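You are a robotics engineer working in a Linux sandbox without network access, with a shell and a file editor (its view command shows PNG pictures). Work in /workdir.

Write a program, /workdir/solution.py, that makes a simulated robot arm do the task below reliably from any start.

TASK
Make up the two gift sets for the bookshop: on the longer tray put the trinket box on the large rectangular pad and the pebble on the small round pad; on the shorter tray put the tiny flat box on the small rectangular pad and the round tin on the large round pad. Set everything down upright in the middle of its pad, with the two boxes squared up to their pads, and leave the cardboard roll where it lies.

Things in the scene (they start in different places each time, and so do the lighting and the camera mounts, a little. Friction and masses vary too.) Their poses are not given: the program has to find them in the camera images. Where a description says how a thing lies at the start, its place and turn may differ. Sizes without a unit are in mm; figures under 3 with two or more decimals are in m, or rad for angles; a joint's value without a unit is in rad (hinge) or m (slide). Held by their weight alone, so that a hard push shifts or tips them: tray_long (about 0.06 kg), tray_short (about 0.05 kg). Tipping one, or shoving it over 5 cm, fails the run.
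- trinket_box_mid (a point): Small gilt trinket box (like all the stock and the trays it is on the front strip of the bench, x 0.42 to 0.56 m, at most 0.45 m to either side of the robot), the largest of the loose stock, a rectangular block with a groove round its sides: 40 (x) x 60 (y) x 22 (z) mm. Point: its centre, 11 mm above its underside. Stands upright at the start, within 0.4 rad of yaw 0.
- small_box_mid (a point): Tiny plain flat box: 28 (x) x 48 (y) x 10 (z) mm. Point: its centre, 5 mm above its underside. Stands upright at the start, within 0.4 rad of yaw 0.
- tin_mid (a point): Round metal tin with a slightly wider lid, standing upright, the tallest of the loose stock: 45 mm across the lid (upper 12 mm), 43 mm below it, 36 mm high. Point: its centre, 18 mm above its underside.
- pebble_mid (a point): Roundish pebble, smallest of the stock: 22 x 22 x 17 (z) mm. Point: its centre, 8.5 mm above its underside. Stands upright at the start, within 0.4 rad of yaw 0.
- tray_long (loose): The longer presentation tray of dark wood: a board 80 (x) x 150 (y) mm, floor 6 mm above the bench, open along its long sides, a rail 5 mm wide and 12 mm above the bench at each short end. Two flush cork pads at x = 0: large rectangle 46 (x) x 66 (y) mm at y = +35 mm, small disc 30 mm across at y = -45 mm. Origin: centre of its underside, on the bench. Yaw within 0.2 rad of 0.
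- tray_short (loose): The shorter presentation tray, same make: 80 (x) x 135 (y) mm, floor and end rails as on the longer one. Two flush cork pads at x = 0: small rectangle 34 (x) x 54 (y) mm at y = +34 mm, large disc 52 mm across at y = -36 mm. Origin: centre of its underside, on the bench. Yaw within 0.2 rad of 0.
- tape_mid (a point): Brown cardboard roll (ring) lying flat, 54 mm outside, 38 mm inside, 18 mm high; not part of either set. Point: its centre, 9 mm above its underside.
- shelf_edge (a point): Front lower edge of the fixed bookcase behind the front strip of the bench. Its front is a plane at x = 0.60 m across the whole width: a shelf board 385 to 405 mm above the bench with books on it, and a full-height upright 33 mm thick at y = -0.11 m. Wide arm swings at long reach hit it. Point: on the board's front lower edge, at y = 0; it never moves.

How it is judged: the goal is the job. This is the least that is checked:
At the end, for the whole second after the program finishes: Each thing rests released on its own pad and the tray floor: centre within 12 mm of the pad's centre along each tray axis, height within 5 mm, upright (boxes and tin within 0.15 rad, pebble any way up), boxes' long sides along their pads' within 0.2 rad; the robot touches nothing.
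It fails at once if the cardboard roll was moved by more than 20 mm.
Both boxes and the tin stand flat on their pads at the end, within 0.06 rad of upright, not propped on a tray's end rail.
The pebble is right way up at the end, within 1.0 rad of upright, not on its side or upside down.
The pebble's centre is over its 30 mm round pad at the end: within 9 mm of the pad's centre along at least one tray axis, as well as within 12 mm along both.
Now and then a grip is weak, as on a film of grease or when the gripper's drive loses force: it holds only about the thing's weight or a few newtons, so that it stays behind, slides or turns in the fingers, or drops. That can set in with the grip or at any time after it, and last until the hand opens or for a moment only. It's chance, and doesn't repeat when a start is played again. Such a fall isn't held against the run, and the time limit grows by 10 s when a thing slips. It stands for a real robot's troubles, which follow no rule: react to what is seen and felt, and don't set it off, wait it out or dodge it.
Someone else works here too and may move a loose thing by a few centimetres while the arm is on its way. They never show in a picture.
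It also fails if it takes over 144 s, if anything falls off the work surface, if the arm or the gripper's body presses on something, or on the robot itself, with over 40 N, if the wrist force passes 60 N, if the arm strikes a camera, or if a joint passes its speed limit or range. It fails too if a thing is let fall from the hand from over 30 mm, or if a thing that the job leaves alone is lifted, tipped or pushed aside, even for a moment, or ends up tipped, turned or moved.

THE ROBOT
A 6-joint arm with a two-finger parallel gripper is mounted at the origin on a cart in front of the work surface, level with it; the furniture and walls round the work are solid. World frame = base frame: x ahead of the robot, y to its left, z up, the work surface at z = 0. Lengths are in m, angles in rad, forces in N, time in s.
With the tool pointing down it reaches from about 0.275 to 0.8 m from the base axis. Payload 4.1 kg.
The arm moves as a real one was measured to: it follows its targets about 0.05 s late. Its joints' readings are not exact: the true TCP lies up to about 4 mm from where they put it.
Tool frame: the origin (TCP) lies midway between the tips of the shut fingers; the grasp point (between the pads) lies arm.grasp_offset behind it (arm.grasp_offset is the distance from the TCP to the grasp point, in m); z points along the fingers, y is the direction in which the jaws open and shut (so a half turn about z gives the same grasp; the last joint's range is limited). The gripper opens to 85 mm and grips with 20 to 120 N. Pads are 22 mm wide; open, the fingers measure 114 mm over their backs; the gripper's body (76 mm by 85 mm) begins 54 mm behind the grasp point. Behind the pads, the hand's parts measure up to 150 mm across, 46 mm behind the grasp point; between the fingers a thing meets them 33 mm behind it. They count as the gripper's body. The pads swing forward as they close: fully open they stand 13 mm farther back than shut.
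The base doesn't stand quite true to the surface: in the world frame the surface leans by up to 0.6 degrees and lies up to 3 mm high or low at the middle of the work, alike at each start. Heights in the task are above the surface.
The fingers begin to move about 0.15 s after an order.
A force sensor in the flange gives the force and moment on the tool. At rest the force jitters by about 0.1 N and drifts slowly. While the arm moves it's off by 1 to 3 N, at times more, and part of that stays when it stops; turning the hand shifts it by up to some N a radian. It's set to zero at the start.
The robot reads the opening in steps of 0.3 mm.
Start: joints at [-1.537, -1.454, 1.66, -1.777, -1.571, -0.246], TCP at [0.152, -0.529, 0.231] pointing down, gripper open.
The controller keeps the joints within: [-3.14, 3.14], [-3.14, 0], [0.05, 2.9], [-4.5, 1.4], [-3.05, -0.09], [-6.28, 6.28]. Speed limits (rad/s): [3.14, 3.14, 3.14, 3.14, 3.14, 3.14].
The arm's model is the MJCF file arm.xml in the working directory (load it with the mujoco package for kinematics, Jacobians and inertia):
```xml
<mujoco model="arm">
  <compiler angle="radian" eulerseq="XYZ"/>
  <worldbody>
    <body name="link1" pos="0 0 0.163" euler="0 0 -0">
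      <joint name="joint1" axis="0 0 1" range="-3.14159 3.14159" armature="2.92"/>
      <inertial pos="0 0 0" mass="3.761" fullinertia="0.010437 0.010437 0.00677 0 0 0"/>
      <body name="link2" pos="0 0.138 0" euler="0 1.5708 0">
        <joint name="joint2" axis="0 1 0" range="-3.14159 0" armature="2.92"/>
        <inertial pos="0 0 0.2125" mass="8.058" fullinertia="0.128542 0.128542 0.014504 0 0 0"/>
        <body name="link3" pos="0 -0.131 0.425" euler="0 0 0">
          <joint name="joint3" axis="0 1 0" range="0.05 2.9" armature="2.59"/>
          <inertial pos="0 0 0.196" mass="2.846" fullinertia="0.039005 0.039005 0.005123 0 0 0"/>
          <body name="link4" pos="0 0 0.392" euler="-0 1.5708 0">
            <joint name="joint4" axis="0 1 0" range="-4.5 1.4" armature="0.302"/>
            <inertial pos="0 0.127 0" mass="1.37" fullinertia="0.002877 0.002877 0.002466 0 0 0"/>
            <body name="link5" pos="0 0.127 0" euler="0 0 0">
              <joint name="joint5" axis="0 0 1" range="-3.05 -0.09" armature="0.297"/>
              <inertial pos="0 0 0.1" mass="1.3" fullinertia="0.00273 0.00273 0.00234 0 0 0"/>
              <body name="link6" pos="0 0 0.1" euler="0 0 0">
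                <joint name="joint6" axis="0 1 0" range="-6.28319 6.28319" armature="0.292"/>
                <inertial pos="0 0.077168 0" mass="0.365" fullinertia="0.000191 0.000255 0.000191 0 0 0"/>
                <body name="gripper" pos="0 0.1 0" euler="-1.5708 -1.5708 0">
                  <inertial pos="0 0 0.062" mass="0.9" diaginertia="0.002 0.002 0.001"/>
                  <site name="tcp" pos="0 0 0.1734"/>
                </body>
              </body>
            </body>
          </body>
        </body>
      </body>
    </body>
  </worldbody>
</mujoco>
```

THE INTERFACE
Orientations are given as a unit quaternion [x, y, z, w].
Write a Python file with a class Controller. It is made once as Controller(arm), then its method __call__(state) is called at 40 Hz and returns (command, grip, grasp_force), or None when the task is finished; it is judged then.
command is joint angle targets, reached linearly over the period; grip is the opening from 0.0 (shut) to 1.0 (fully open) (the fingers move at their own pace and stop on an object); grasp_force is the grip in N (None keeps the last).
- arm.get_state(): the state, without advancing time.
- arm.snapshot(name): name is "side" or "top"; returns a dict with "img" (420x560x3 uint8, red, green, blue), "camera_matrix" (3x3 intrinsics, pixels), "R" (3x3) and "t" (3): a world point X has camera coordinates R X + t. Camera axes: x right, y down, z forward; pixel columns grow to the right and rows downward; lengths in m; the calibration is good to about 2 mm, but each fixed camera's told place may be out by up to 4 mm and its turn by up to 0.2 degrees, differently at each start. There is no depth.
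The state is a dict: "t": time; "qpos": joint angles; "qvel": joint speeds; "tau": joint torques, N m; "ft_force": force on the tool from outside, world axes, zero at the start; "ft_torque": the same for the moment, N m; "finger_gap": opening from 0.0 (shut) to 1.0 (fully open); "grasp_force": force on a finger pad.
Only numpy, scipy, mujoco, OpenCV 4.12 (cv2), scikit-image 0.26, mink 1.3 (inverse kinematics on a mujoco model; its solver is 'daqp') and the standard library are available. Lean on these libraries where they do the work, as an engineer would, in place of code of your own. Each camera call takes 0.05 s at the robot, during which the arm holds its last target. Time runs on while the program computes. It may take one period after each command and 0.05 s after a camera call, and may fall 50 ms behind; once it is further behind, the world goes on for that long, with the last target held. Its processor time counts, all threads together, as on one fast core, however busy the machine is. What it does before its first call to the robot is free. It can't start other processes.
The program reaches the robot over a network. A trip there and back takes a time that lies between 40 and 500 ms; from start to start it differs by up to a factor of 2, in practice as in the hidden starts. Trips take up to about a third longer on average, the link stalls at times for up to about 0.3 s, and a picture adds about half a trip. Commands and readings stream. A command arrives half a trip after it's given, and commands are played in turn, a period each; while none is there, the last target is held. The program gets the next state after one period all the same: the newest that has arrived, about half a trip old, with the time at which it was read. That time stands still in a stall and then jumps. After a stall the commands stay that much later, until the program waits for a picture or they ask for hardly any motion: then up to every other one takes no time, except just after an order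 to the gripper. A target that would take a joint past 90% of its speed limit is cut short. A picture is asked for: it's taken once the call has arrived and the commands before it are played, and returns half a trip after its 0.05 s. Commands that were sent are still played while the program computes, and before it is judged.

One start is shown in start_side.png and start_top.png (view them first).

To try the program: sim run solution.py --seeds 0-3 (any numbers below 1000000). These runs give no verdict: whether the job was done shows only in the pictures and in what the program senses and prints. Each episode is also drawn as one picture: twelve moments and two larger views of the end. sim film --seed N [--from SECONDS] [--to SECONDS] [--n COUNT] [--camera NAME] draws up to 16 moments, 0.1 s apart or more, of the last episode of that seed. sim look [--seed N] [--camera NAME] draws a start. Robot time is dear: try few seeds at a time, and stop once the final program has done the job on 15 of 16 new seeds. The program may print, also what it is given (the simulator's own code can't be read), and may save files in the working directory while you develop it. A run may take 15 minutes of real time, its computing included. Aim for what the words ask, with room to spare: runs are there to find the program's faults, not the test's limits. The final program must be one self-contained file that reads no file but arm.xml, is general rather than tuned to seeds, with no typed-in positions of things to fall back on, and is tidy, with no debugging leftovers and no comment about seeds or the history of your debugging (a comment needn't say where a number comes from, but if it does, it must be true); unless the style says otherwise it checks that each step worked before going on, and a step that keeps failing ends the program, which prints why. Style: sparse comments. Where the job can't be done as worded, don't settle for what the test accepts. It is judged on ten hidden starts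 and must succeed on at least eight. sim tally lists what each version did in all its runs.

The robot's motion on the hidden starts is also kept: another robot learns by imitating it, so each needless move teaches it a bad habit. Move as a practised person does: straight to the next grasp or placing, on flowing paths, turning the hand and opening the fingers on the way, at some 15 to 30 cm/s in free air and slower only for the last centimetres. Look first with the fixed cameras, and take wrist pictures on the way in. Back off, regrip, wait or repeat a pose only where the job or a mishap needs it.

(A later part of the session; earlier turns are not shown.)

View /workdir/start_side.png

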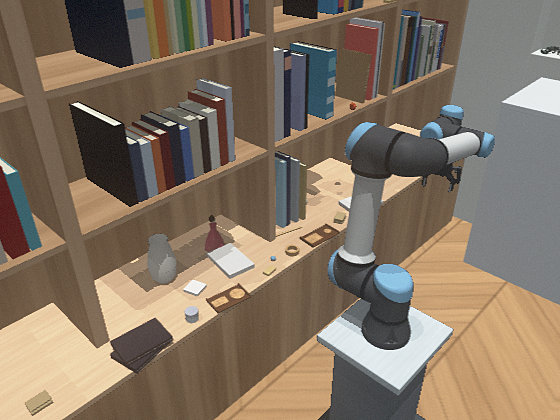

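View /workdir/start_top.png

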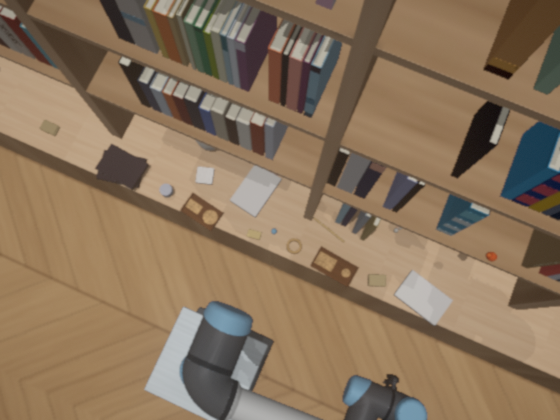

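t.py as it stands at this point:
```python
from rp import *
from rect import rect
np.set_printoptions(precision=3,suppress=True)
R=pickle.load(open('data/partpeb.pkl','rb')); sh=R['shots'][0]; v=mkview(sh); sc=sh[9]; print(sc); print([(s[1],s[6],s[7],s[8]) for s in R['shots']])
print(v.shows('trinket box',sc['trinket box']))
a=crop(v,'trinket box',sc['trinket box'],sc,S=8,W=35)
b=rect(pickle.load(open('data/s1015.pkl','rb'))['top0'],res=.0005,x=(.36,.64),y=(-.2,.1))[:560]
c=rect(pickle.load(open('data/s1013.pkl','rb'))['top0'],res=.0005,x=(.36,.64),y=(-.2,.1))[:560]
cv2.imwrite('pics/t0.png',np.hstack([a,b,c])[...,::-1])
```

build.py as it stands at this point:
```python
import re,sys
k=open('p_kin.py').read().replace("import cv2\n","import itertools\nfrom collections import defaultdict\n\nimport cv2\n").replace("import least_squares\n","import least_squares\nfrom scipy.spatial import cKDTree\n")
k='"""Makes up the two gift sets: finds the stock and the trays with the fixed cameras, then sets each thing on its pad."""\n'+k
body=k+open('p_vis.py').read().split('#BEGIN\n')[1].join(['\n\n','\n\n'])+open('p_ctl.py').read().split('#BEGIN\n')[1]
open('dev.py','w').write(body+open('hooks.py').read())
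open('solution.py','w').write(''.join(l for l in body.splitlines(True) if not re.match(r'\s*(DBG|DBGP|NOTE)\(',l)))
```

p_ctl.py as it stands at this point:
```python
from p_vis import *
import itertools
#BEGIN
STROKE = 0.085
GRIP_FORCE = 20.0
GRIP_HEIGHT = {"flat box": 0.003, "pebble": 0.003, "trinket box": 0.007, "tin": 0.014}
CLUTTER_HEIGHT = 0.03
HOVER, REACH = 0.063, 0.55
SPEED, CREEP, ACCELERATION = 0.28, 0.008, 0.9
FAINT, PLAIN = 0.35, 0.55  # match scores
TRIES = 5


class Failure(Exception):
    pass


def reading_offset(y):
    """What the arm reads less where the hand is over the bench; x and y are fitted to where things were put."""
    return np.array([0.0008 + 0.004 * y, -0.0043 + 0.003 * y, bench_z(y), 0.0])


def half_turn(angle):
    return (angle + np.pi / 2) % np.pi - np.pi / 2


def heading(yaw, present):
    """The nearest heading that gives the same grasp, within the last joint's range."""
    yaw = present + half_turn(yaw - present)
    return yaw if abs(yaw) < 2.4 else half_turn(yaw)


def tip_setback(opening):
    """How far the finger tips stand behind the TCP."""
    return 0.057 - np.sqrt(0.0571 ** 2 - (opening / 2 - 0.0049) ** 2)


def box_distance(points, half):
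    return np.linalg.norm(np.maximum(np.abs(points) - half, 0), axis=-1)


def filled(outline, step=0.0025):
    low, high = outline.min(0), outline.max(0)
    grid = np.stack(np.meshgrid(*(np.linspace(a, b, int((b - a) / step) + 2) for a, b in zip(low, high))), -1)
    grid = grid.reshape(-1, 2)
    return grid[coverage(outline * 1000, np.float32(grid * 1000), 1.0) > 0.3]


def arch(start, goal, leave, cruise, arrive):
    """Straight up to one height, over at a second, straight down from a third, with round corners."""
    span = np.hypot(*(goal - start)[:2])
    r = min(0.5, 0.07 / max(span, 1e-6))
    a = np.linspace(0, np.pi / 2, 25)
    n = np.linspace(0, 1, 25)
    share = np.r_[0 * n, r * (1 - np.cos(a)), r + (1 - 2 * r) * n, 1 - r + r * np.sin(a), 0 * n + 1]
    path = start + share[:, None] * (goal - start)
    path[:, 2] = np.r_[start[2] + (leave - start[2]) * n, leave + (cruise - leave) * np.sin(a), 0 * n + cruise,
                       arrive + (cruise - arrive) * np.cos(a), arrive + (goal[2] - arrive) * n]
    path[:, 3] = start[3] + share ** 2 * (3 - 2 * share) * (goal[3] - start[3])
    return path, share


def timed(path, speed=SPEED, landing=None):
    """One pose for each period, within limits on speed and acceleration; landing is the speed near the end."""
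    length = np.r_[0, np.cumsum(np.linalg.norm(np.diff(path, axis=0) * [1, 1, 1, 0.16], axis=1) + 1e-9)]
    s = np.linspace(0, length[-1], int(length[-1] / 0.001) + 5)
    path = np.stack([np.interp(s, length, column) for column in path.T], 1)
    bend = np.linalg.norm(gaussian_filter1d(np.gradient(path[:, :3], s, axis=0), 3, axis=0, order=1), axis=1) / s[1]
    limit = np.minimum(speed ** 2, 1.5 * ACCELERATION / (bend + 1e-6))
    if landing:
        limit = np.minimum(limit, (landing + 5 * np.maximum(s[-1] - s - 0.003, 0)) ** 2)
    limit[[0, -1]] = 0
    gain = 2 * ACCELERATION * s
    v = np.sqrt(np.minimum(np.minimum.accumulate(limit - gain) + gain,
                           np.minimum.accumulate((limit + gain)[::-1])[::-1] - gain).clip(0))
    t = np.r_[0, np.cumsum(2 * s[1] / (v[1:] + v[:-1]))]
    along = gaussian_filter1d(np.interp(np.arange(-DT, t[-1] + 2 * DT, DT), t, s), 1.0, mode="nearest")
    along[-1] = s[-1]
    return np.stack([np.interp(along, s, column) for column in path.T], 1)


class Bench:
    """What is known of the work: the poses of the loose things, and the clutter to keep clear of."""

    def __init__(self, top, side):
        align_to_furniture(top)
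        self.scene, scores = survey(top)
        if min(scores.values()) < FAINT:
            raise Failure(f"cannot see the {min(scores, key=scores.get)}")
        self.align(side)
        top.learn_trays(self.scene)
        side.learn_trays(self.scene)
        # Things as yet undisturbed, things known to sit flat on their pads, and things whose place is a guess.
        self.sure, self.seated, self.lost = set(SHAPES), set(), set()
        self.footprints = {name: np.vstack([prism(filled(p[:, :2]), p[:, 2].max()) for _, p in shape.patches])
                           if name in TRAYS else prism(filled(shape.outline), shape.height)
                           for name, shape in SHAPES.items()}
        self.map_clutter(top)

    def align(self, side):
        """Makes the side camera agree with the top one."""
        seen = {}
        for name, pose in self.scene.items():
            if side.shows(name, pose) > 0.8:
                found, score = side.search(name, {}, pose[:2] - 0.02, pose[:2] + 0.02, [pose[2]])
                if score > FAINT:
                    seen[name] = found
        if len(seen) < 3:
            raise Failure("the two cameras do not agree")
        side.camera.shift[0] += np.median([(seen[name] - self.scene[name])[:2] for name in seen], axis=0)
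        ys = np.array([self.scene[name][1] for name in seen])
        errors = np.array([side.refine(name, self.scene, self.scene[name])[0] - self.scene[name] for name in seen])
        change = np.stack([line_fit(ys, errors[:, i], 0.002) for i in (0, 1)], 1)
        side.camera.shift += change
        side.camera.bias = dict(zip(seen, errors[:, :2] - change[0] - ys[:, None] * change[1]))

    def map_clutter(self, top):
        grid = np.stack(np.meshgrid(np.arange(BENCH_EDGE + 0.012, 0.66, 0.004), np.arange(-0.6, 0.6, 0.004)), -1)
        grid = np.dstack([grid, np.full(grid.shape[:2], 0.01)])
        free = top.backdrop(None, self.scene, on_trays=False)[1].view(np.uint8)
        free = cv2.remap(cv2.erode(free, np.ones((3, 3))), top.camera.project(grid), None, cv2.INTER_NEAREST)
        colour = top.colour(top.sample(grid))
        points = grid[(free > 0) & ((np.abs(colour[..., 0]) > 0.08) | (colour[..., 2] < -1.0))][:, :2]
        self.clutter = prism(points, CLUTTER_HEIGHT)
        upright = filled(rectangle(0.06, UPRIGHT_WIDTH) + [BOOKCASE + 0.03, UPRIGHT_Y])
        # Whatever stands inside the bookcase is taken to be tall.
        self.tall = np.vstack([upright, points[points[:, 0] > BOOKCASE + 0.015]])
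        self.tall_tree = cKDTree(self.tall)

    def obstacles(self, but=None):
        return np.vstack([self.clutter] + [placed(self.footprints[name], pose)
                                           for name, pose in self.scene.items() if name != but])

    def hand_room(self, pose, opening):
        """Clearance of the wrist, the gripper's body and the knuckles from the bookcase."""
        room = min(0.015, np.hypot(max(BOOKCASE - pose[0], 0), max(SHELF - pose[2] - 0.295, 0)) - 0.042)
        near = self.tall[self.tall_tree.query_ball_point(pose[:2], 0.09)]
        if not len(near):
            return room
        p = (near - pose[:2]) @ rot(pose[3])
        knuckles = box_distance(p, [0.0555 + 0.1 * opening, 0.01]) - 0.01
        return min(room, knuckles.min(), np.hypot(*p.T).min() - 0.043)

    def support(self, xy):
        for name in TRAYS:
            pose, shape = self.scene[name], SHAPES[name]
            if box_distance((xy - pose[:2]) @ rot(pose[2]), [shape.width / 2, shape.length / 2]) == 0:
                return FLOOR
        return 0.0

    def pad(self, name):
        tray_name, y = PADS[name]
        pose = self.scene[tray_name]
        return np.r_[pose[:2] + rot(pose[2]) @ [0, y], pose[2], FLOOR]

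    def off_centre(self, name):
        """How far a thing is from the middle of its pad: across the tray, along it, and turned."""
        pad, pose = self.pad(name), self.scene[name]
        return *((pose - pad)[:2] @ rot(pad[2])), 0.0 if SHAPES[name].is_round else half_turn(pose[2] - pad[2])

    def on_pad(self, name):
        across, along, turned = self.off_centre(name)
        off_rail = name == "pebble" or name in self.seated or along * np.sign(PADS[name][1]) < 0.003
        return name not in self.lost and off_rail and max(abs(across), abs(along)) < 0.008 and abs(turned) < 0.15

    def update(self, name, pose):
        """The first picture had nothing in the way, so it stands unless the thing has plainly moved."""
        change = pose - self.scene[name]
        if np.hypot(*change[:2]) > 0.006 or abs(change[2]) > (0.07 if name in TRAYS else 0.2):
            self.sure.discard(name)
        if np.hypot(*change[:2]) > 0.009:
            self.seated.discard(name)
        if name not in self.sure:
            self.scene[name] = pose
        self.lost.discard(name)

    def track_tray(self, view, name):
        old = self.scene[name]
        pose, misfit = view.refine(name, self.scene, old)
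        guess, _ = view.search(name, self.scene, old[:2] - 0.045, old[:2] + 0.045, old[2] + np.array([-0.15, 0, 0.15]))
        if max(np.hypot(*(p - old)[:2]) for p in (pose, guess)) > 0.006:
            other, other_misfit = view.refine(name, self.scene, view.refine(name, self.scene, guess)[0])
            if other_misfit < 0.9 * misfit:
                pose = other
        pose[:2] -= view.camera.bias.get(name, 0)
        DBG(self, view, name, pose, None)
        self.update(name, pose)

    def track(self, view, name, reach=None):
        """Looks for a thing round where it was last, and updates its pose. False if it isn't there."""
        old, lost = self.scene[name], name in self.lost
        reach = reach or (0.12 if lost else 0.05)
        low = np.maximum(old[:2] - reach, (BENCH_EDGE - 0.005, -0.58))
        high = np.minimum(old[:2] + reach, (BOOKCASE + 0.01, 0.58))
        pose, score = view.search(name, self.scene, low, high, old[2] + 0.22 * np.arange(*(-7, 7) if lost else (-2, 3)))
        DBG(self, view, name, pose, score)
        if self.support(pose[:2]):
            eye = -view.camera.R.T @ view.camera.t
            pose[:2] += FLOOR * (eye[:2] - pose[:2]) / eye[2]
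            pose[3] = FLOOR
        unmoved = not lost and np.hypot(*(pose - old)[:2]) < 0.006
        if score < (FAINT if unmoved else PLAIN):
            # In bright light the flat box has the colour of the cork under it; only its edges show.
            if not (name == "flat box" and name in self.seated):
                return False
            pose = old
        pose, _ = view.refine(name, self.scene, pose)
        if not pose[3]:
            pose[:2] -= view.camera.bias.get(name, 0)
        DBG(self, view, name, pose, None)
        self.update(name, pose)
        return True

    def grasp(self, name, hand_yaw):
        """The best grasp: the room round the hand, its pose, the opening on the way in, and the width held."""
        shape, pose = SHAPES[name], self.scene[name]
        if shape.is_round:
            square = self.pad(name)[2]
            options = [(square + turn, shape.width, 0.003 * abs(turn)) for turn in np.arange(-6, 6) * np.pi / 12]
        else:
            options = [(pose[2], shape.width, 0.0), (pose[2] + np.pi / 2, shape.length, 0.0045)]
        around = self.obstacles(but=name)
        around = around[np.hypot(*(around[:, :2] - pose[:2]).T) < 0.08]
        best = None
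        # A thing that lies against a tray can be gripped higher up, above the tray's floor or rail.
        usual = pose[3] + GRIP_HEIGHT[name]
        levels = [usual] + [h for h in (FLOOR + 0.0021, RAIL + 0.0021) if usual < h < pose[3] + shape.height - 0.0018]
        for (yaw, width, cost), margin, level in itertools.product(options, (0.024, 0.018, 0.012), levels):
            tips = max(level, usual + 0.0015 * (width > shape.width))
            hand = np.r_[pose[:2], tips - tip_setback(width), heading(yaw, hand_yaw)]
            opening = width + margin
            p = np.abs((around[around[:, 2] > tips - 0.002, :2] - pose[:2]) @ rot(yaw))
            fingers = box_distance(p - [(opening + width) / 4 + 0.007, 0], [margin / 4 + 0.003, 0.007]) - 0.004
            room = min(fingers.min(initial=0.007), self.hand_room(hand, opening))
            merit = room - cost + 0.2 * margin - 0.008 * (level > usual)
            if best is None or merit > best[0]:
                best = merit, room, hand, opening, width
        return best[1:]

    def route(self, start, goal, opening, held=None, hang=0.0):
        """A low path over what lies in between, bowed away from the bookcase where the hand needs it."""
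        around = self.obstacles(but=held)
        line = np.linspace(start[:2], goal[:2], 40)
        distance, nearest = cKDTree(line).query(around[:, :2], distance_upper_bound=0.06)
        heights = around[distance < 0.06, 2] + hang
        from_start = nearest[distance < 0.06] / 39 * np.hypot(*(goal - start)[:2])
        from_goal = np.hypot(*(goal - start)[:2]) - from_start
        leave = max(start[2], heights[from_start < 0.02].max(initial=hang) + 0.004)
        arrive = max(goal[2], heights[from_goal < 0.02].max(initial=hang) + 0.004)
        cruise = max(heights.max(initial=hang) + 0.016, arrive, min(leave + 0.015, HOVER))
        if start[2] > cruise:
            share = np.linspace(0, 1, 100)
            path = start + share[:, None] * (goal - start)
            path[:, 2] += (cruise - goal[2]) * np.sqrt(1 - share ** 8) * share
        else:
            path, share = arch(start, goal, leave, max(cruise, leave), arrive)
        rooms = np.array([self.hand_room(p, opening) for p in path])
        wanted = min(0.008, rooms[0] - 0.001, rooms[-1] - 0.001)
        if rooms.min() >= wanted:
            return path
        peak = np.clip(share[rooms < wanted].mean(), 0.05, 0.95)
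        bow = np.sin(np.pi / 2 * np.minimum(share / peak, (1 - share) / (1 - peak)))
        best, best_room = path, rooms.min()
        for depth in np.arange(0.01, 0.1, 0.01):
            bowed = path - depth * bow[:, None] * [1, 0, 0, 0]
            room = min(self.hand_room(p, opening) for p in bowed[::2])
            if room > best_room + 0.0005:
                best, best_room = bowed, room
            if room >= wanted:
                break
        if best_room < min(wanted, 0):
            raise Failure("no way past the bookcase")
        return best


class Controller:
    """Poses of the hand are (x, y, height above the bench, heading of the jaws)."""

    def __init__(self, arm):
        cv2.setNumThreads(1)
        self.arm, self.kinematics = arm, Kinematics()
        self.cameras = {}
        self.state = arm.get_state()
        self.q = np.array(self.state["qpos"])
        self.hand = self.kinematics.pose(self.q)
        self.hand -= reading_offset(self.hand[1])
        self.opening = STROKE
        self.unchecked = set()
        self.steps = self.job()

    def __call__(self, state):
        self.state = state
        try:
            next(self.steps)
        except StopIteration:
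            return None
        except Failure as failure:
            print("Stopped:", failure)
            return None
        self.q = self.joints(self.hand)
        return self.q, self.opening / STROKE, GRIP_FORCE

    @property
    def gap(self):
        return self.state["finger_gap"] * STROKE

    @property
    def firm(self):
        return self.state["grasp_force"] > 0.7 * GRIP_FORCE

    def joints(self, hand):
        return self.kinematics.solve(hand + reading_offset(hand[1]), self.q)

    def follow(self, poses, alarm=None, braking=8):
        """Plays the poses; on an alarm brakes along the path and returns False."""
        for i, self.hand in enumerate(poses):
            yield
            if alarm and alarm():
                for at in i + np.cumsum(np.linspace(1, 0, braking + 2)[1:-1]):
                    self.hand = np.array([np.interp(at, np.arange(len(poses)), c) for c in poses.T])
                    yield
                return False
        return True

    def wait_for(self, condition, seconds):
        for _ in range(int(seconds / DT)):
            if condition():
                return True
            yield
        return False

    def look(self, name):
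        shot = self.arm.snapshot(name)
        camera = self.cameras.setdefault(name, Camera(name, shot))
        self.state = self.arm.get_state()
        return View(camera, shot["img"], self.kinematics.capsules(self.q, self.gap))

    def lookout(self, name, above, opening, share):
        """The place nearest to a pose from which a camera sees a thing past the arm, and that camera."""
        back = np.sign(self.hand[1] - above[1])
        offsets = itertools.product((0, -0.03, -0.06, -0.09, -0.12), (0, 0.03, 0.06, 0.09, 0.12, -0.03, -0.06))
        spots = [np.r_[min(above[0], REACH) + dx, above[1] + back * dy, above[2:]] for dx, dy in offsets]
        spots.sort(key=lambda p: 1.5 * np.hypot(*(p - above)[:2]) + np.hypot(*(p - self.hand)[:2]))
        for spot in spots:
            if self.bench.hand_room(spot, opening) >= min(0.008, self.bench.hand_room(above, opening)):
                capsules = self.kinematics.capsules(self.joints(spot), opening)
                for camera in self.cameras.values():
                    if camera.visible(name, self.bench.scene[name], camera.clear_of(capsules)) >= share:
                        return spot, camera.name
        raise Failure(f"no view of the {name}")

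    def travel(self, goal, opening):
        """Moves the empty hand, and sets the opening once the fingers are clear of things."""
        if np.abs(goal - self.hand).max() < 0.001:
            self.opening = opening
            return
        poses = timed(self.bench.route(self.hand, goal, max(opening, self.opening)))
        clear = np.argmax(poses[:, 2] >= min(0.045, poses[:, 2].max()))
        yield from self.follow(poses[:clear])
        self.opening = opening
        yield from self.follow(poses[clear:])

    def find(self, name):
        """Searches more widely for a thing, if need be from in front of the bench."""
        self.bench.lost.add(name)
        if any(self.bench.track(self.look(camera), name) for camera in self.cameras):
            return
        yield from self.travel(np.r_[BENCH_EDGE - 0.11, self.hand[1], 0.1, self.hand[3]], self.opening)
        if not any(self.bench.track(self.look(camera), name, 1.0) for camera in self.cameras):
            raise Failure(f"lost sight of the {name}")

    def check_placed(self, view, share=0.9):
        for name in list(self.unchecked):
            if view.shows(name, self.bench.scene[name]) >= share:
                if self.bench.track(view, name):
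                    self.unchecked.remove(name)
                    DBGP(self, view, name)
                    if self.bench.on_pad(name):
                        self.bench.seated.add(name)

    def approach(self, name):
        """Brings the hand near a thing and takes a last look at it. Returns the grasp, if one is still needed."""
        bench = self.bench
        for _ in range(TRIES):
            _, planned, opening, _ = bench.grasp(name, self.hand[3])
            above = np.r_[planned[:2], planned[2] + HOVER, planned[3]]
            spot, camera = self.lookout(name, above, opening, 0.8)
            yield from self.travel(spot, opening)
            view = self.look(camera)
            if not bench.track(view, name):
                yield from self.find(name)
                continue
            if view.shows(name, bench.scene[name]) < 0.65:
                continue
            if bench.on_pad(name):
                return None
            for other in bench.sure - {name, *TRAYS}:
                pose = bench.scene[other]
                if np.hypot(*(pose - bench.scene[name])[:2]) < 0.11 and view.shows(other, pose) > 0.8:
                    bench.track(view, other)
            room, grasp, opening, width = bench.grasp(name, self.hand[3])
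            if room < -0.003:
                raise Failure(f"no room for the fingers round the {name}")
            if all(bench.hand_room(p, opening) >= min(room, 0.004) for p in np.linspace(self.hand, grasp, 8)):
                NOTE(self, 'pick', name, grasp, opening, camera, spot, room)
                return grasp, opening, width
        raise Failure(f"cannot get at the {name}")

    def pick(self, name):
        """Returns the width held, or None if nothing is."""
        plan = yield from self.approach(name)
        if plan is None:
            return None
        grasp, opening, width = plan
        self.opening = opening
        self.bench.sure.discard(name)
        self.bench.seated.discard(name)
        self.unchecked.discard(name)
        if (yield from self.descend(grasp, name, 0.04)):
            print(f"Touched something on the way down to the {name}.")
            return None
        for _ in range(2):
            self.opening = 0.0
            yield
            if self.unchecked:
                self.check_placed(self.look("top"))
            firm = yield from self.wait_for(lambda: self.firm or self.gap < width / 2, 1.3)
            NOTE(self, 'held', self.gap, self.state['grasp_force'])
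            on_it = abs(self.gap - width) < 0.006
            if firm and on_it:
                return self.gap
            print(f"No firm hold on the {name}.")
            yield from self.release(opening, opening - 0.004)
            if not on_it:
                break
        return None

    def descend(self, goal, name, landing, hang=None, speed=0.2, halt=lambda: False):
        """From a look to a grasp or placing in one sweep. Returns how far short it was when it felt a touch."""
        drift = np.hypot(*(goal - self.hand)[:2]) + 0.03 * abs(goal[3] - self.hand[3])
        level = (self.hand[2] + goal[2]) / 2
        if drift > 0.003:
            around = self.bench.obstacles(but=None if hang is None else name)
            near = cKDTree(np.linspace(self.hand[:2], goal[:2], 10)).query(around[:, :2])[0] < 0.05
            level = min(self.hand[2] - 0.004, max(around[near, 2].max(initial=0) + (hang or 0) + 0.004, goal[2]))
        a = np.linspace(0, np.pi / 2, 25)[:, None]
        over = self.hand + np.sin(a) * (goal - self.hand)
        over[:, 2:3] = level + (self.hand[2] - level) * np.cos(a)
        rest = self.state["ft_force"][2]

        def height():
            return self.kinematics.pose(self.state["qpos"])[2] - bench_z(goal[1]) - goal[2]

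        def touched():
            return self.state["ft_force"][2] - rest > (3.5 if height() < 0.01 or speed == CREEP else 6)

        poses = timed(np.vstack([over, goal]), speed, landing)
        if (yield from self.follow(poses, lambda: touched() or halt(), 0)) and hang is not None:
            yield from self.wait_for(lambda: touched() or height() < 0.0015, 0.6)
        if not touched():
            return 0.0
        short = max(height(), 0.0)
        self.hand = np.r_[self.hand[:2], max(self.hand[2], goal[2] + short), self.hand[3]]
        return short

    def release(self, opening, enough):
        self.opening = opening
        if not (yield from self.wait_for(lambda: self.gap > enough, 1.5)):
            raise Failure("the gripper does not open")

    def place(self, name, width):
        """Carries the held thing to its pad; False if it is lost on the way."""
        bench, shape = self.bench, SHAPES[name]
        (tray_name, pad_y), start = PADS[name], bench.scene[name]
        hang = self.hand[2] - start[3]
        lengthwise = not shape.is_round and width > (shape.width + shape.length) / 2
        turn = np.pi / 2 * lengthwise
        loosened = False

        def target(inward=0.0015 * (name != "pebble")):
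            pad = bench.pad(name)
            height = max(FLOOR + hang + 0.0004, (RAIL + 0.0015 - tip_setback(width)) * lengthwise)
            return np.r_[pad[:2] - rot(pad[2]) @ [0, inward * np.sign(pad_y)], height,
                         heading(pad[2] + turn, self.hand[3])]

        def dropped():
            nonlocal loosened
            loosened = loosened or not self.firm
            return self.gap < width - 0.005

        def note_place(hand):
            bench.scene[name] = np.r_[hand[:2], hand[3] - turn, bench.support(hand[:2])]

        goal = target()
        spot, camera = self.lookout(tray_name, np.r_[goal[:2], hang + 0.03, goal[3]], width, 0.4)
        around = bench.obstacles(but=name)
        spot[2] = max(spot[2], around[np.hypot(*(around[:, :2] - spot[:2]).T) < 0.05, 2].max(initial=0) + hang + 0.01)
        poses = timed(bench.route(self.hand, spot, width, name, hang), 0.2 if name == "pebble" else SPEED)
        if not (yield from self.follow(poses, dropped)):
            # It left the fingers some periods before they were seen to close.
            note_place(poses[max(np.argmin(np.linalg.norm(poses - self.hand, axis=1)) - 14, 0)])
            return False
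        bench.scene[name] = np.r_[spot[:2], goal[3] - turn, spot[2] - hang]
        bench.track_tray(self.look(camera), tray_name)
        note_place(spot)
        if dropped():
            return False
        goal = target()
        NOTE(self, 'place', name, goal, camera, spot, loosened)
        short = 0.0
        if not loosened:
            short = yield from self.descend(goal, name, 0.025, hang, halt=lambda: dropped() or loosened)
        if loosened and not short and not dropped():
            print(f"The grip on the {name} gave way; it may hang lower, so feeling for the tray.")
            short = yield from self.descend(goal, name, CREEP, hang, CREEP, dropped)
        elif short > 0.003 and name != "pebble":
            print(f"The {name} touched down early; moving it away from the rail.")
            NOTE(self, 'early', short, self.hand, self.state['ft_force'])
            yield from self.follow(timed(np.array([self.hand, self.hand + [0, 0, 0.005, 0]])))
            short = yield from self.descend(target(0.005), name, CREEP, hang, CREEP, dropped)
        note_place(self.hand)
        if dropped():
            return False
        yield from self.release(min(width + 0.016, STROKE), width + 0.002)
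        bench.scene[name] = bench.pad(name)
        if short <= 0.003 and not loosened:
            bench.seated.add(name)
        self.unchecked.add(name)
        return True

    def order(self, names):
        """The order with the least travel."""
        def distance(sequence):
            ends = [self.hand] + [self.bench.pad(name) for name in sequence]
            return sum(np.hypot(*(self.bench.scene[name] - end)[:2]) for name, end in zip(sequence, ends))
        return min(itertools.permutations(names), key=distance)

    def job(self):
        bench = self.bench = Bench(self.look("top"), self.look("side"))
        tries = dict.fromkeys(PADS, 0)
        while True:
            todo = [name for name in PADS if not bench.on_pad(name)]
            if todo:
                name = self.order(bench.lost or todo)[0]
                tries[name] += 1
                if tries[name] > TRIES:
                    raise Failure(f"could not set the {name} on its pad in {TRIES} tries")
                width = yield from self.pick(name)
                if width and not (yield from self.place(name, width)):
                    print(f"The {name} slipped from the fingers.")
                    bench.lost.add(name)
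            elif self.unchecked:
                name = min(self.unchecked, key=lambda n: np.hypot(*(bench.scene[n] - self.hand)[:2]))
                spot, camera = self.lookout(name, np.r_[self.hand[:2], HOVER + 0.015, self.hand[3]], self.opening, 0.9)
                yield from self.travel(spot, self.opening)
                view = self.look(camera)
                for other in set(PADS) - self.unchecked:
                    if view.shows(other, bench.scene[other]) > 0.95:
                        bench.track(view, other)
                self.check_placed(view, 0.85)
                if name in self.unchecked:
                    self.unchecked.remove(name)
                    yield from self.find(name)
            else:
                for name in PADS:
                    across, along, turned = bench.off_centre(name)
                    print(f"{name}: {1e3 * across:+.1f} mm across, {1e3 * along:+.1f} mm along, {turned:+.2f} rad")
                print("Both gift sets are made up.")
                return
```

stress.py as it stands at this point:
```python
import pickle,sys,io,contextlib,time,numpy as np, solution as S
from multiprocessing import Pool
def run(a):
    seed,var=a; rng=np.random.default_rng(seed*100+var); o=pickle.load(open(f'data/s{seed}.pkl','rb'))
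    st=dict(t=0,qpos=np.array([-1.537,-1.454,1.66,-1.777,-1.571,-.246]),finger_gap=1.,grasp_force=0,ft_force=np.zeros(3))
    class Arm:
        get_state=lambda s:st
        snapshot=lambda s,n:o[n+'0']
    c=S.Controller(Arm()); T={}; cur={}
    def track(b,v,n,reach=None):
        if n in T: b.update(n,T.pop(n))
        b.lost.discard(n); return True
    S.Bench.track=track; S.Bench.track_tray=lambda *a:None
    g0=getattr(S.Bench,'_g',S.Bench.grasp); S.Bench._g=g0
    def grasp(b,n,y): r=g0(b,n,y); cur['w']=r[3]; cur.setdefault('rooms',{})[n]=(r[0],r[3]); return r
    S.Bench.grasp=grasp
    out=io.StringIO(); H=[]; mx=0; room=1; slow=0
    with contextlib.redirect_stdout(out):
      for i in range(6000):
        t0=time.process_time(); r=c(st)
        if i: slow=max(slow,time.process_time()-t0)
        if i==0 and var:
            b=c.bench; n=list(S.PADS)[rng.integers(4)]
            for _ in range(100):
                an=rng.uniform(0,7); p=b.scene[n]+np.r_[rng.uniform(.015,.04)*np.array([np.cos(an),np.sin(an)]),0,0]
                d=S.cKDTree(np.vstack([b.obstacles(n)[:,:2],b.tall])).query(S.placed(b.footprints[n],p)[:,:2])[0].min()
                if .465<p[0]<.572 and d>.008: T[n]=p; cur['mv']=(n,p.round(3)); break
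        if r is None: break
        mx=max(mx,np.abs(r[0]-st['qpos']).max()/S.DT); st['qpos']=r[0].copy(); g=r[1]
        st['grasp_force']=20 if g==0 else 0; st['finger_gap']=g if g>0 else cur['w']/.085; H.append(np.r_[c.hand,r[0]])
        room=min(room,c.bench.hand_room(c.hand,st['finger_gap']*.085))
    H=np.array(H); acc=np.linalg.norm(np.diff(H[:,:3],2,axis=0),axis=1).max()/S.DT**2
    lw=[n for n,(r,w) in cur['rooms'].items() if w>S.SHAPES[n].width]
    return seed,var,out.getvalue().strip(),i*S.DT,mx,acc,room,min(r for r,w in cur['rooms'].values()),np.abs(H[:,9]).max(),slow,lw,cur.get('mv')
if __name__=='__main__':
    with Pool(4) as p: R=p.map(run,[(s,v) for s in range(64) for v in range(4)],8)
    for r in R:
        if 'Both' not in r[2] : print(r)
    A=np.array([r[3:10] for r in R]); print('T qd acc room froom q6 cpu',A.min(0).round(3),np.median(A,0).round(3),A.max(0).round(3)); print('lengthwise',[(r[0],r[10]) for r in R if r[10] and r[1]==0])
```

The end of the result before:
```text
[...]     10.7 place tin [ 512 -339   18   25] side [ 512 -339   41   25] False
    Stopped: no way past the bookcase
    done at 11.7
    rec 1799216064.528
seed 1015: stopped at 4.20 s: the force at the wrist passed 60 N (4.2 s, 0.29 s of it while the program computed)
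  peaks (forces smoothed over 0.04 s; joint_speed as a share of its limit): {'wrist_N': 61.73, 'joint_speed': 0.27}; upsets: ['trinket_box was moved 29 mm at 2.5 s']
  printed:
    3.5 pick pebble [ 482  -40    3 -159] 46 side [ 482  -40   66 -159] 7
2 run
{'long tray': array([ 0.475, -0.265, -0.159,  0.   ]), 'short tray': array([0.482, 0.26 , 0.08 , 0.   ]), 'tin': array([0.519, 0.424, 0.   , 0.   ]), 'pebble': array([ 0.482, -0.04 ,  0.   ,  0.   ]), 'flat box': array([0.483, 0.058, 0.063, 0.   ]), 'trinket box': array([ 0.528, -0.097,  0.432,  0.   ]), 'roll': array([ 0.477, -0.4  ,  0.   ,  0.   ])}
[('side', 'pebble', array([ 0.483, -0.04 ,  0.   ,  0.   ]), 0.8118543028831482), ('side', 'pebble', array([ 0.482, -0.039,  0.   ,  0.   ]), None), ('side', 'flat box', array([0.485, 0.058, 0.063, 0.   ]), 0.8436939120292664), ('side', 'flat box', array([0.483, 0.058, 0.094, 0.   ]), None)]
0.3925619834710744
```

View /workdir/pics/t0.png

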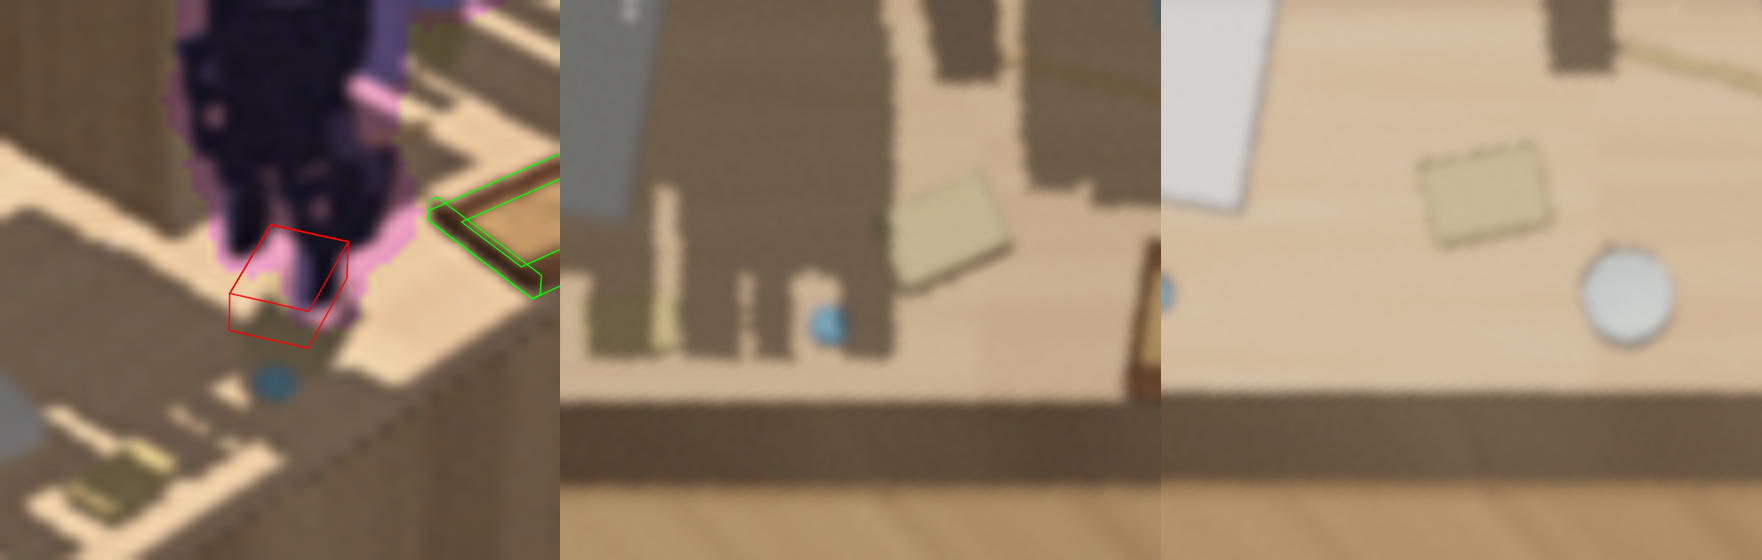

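```bash
cd /workdir; cat > t.py <<'E'
import pickle,numpy as np,solution as S
np.set_printoptions(precision=3,suppress=True,linewidth=180)
o=pickle.load(open('data/s1013.pkl','rb')); R=pickle.load(open('rec/1799216064.528.pkl','rb'))
st=dict(t=0,qpos=np.array([-1.537,-1.454,1.66,-1.777,-1.571,-.246]),finger_gap=1.,grasp_force=0,ft_force=np.zeros(3))
class Arm:
    get_state=lambda s:st
    snapshot=lambda s,n:o[n+'0']
c=S.Controller(Arm()); c(st); b=c.bench; b.scene=R['scene']; c.hand=np.array([.512,-.339,.018,.025]); print(b.scene['trinket box'])
g=b.grasp('trinket box',.025); print(g); sp=c.lookout('trinket box',g[1]+[0,0,.063,0],g[2],.8); print(sp)
path,share=S.arch(c.hand,sp[0],.045,.07,.068); print(np.c_[path,share,[b.hand_room(p,g[2]) for p in path]][50:105:3])
E
python t.py
```

```text
[ 0.57  -0.055  0.244  0.   ]
(np.float64(0.005985335759673999), array([ 0.57 , -0.055,  0.005,  0.244]), 0.064, 0.04)
(array([ 0.55 , -0.085,  0.068,  0.244]), 'side')
[[ 0.522 -0.27   0.07   0.065  0.272  0.015]
 [ 0.525 -0.255  0.07   0.08   0.329  0.015]
 [ 0.527 -0.241  0.07   0.098  0.386  0.015]
 [ 0.529 -0.226  0.07   0.116  0.443  0.015]
 [ 0.531 -0.212  0.07   0.134  0.5    0.015]
 [ 0.533 -0.197  0.07   0.153  0.557  0.015]
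 [ 0.535 -0.183  0.07   0.171  0.614  0.015]
 [ 0.537 -0.168  0.07   0.188  0.671  0.011]
 [ 0.54  -0.154  0.07   0.204  0.728 -0.005]
 [ 0.541 -0.145  0.07   0.213  0.763 -0.01 ]
 [ 0.543 -0.132  0.07   0.224  0.815 -0.01 ]
 [ 0.545 -0.119  0.07   0.233  0.864 -0.01 ]
 [ 0.546 -0.108  0.07   0.238  0.907 -0.01 ]
 [ 0.548 -0.099  0.069  0.242  0.944 -0.01 ]
 [ 0.549 -0.092  0.069  0.243  0.972 -0.006]
 [ 0.55  -0.087  0.069  0.244  0.991 -0.002]
 [ 0.55  -0.085  0.068  0.244  0.999  0.   ]
 [ 0.55  -0.085  0.068  0.244  1.     0.001]
 [ 0.55  -0.085  0.068  0.244  1.     0.001]]
```

```bash
cd /workdir; python - <<'E'
def rep(a,b):
    global s
    assert a in s,a
    s=s.replace(a,b)
def between(a,b,new):
    global s
    i=s.index(a); j=s.index(b,i); s=s[:i]+new+s[j:]
s=open('p_ctl.py').read()
between("        if shape.is_round:\n            square","    def route(",'''        if shape.is_round:
            square = self.pad(name)[2]
            options = [(square + turn, shape.width, 0, 0.003 * abs(turn)) for turn in np.arange(-6, 6) * np.pi / 12]
        else:
            ways = ((0, shape.width, shape.length, 0), (np.pi / 2, shape.length, shape.width, 0.0045))
            options = [(pose[2] + turn, width, side * min(face / 2 - 0.005, 0.015), cost + 0.003 * abs(side))
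                       for turn, width, face, cost in ways for side in (0, -0.5, 0.5, -1, 1)]
        around = self.obstacles(but=name)
        around = around[np.hypot(*(around[:, :2] - pose[:2]).T) < 0.08]
        # A thing that lies against a tray can be gripped higher up, above the tray's floor or rail.
        usual = pose[3] + GRIP_HEIGHT[name]
        levels = [usual] + [h for h in (FLOOR + 0.0021, RAIL + 0.0021) if usual < h < pose[3] + shape.height - 0.0018]
        best = None
        for (yaw, width, shift, cost), margin, level in itertools.product(options, (0.024, 0.018, 0.012), levels):
            merit = 0.2 * margin - cost - 0.008 * (level > usual)
            if best is not None and merit + ROOMY <= best[0]:
                continue
            tips = max(level, usual + 0.0015 * (width > shape.width))
            hand = np.r_[pose[:2] + rot(yaw) @ [0, shift], tips - tip_setback(width), heading(yaw, hand_yaw)]
            opening = width + margin
            p = np.abs((around[around[:, 2] > tips - 0.002, :2] - hand[:2]) @ rot(yaw))
            fingers = box_distance(p - [(opening + width) / 4 + 0.007, 0], [margin / 4 + 0.003, 0.007]) - 0.004
            room = min(fingers.min(initial=ROOMY), self.hand_room(hand, opening))
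            merit += room + 2 * min(room - 0.002, 0)
            if best is None or merit > best[0]:
                best = merit, room, hand, opening, width
        return best[1:]

    def neighbours(self, name, grasp, opening):
        """The things off their pads that a push of a few centimetres would put under the fingers."""
        def distance(other):
            points = placed(self.footprints[other], self.scene[other])[:, :2]
            return box_distance((points - grasp[:2]) @ rot(grasp[3]), [opening / 2 + 0.015, 0.011]).min()
        return [other for other in SHAPES if other != name and other not in self.seated and distance(other) < 0.04]

''')
rep("HOVER, REACH = 0.063, 0.55","HOVER, REACH, ROOMY = 0.063, 0.55, 0.007")
between("        peak = np.clip(share","        if best_room < min(",'''        tight = share[rooms < wanted]
        peaks = np.clip([tight.mean(), tight.min(), tight.max()], 0.03, 0.97)
        best, best_room = path, rooms.min()
        for depth, peak in itertools.product(np.arange(0.01, 0.1, 0.01), peaks):
            bow = np.sin(np.pi / 2 * np.minimum(share / peak, (1 - share) / (1 - peak)))
            bowed = path - depth * bow[:, None] * [1, 0, 0, 0]
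            room = min(self.hand_room(p, opening) for p in bowed[::2])
            if room > best_room + 0.0005 or room >= wanted:
                best, best_room = bowed, room
            if room >= wanted:
                break
''')
between("    def lookout(","    def travel(",'''    def lookout(self, name, above, opening, share, others=()):
        """The place nearest to a pose from which a camera sees a thing, and if it can be the others too."""
        back = np.sign(self.hand[1] - above[1])
        offsets = itertools.product((0, -0.03, -0.06, -0.09, -0.12), (0, 0.03, 0.06, 0.09, 0.12, -0.03, -0.06))
        spots = [np.r_[min(above[0], REACH) + dx, above[1] + back * dy, above[2:]] for dx, dy in offsets]
        spots.sort(key=lambda p: 1.5 * np.hypot(*(p - above)[:2]) + np.hypot(*(p - self.hand)[:2]))
        scene, best = self.bench.scene, (-1.0, None, None)
        for spot in spots:
            if self.bench.hand_room(spot, opening) < 0.005:
                continue
            capsules = self.kinematics.capsules(self.joints(spot), opening)
            for camera in self.cameras.values():
                clear = camera.clear_of(capsules)
                if camera.visible(name, scene[name], clear) >= share:
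                    rest = min((camera.visible(other, scene[other], clear) for other in others), default=1.0)
                    if rest >= 0.7:
                        return spot, camera.name
                    if rest > best[0] + 0.1:
                        best = rest, spot, camera.name
        if best[1] is None:
            raise Failure(f"no view of the {name}")
        return best[1:]

''')
rep('''            spot, camera = self.lookout(name, above, opening, 0.8)
''','''            neighbours = bench.neighbours(name, planned, opening)
            spot, camera = self.lookout(name, above, opening, 0.8, [n for n in neighbours if n in PADS])
''')
between("            for other in bench.sure - ","            room, grasp, opening",'''            for other in neighbours:
                if other not in TRAYS:
                    bench.track(view, other)
                elif view.shows(other, bench.scene[other]) > 0.5:
                    bench.track_tray(view, other)
''')
rep('''        loosened = False
''','''        aside = np.array([0, (start - self.hand)[:2] @ rot(self.hand[3])[:, 1]])
        loosened = False
''')
rep('''            return np.r_[pad[:2] - rot(pad[2]) @ [0, inward * np.sign(pad_y)], height,
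                         heading(pad[2] + turn, self.hand[3])]
''','''            yaw = heading(pad[2] + turn, self.hand[3])
            return np.r_[pad[:2] - rot(pad[2]) @ [0, inward * np.sign(pad_y)] - rot(yaw) @ aside, height, yaw]
''')
rep("np.r_[hand[:2], hand[3] - turn, bench.support(hand[:2])]","np.r_[hand[:2] + rot(hand[3]) @ aside, hand[3] - turn, bench.support(hand[:2])]")
rep('''        bench.scene[name] = np.r_[spot[:2], goal[3] - turn, spot[2] - hang]
''','''        note_place(spot)
        bench.scene[name][3] = spot[2] - hang
''')
open('p_ctl.py','w').write(s)

s=open('stress.py').read()
rep('''                an=rng.uniform(0,7); p=b.scene[n]+np.r_[rng.uniform(.015,.04)*np.array([np.cos(an),np.sin(an)]),0,0]
''','''                an=rng.uniform(0,7); p=b.scene[n]+np.r_[rng.uniform(.015,.04)*np.array([np.cos(an),np.sin(an)]),0,0]
                if var>2: n='trinket box'; p=np.r_[rng.uniform(.52,.58),rng.uniform(-.17,-.03),rng.uniform(-.45,.45),0]
''')
rep("if .465<p[0]<.572 and d>.008: T[n]=p; cur['mv']=(n,p.round(3)); break","""if .465<p[0]<.58 and d>.005:
                    cur['mv']=(n,p.round(3))
                    if var%2: T[n]=p
                    else: b.scene[n]=p
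                    break""")
rep("range(4)],8","range(7)],8")
rep("print(r)","print(r[:2],r[2][-60:],np.round(r[6:8],4),r[-1])")
rep("'Both' not in r[2]","'Both' not in r[2] or r[6]<0")
rep("    H=np.array(H)","    H=np.array(H)")
open('stress.py','w').write(s)
E
python build.py;  OMP_NUM_THREADS=1 OPENBLAS_NUM_THREADS=1 python stress.py | cut -c1-200
```

```text
(4, 3) across, +0.0 mm along, +0.00 rad
Both gift sets are made up. [-0.0001 -0.0001] ('trinket box', array([ 0.574, -0.084, -0.166,  0.   ]))
(4, 5) across, +0.0 mm along, +0.00 rad
Both gift sets are made up. [-0. -0.] ('trinket box', array([ 0.573, -0.085, -0.012,  0.   ]))
(9, 2) across, +0.0 mm along, +0.00 rad
Both gift sets are made up. [-0.002 -0.002] ('flat box', array([ 0.568, -0.099, -0.064,  0.   ]))
(23, 3) across, +0.0 mm along, +0.00 rad
Both gift sets are made up. [-0.0003 -0.0003] ('trinket box', array([ 0.522, -0.057,  0.014,  0.   ]))
(23, 6) across, +0.0 mm along, +0.00 rad
Both gift sets are made up. [-0.0003 -0.0003] ('trinket box', array([ 0.532, -0.062, -0.137,  0.   ]))
(25, 6) Stopped: cannot get at the trinket box [0.0087 0.0069] ('trinket box', array([ 0.578, -0.057,  0.384,  0.   ]))
(29, 4) across, +0.0 mm along, +0.00 rad
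Both gift sets are made up. [-0.0012 -0.0008] ('trinket box', array([ 0.575, -0.138,  0.196,  0.   ]))
(36, 3) across, +0.0 mm along, +0.00 rad
Both gift sets are made up. [-0.0007 -0.0028] ('trinket box', array([ 0.573, -0.131,  0.373,  0.   ]))
(36, 6) across, +0.0 mm along, +0.00 rad
Both gift sets are made up. [-0.0013 -0.0013] ('trinket box', array([ 0.577, -0.079, -0.322,  0.   ]))
(38, 6) across, +0.0 mm along, +0.00 rad
Both gift sets are made up. [-0.0002  0.007 ] ('trinket box', array([ 0.577, -0.054, -0.24 ,  0.   ]))
(51, 3) across, +0.0 mm along, +0.00 rad
Both gift sets are made up. [-0.0051  0.007 ] ('trinket box', array([ 0.534, -0.139, -0.245,  0.   ]))
(51, 5) across, +0.0 mm along, +0.00 rad
Both gift sets are made up. [-0.0031  0.007 ] ('trinket box', array([ 0.533, -0.133, -0.394,  0.   ]))
(53, 5) across, +0.0 mm along, +0.00 rad
Both gift sets are made up. [-0.001 -0.001] ('trinket box', array([ 0.574, -0.163, -0.351,  0.   ]))
(63, 3) across, +0.0 mm along, +0.00 rad
Both gift sets are made up. [-0.0009 -0.0009] ('trinket box', array([ 0.578, -0.143,  0.22 ,  0.   ]))
T qd acc room froom q6 cpu [ 1.260e+01  6.030e-01  1.578e+00 -5.000e-03 -3.000e-03  1.591e+00
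  6.000e-03] [2.0075e+01 1.2800e+00 2.3330e+00 1.0000e-02 7.0000e-03 2.0520e+00
 1.1000e-02] [2.4475e+01 1.8380e+00 4.1060e+00 1.5000e-02 7.0000e-03 3.6540e+00
 3.6000e-02]
lengthwise [(9, ['flat box']), (23, ['flat box']), (39, ['trinket box']), (50, ['trinket box'])]
```

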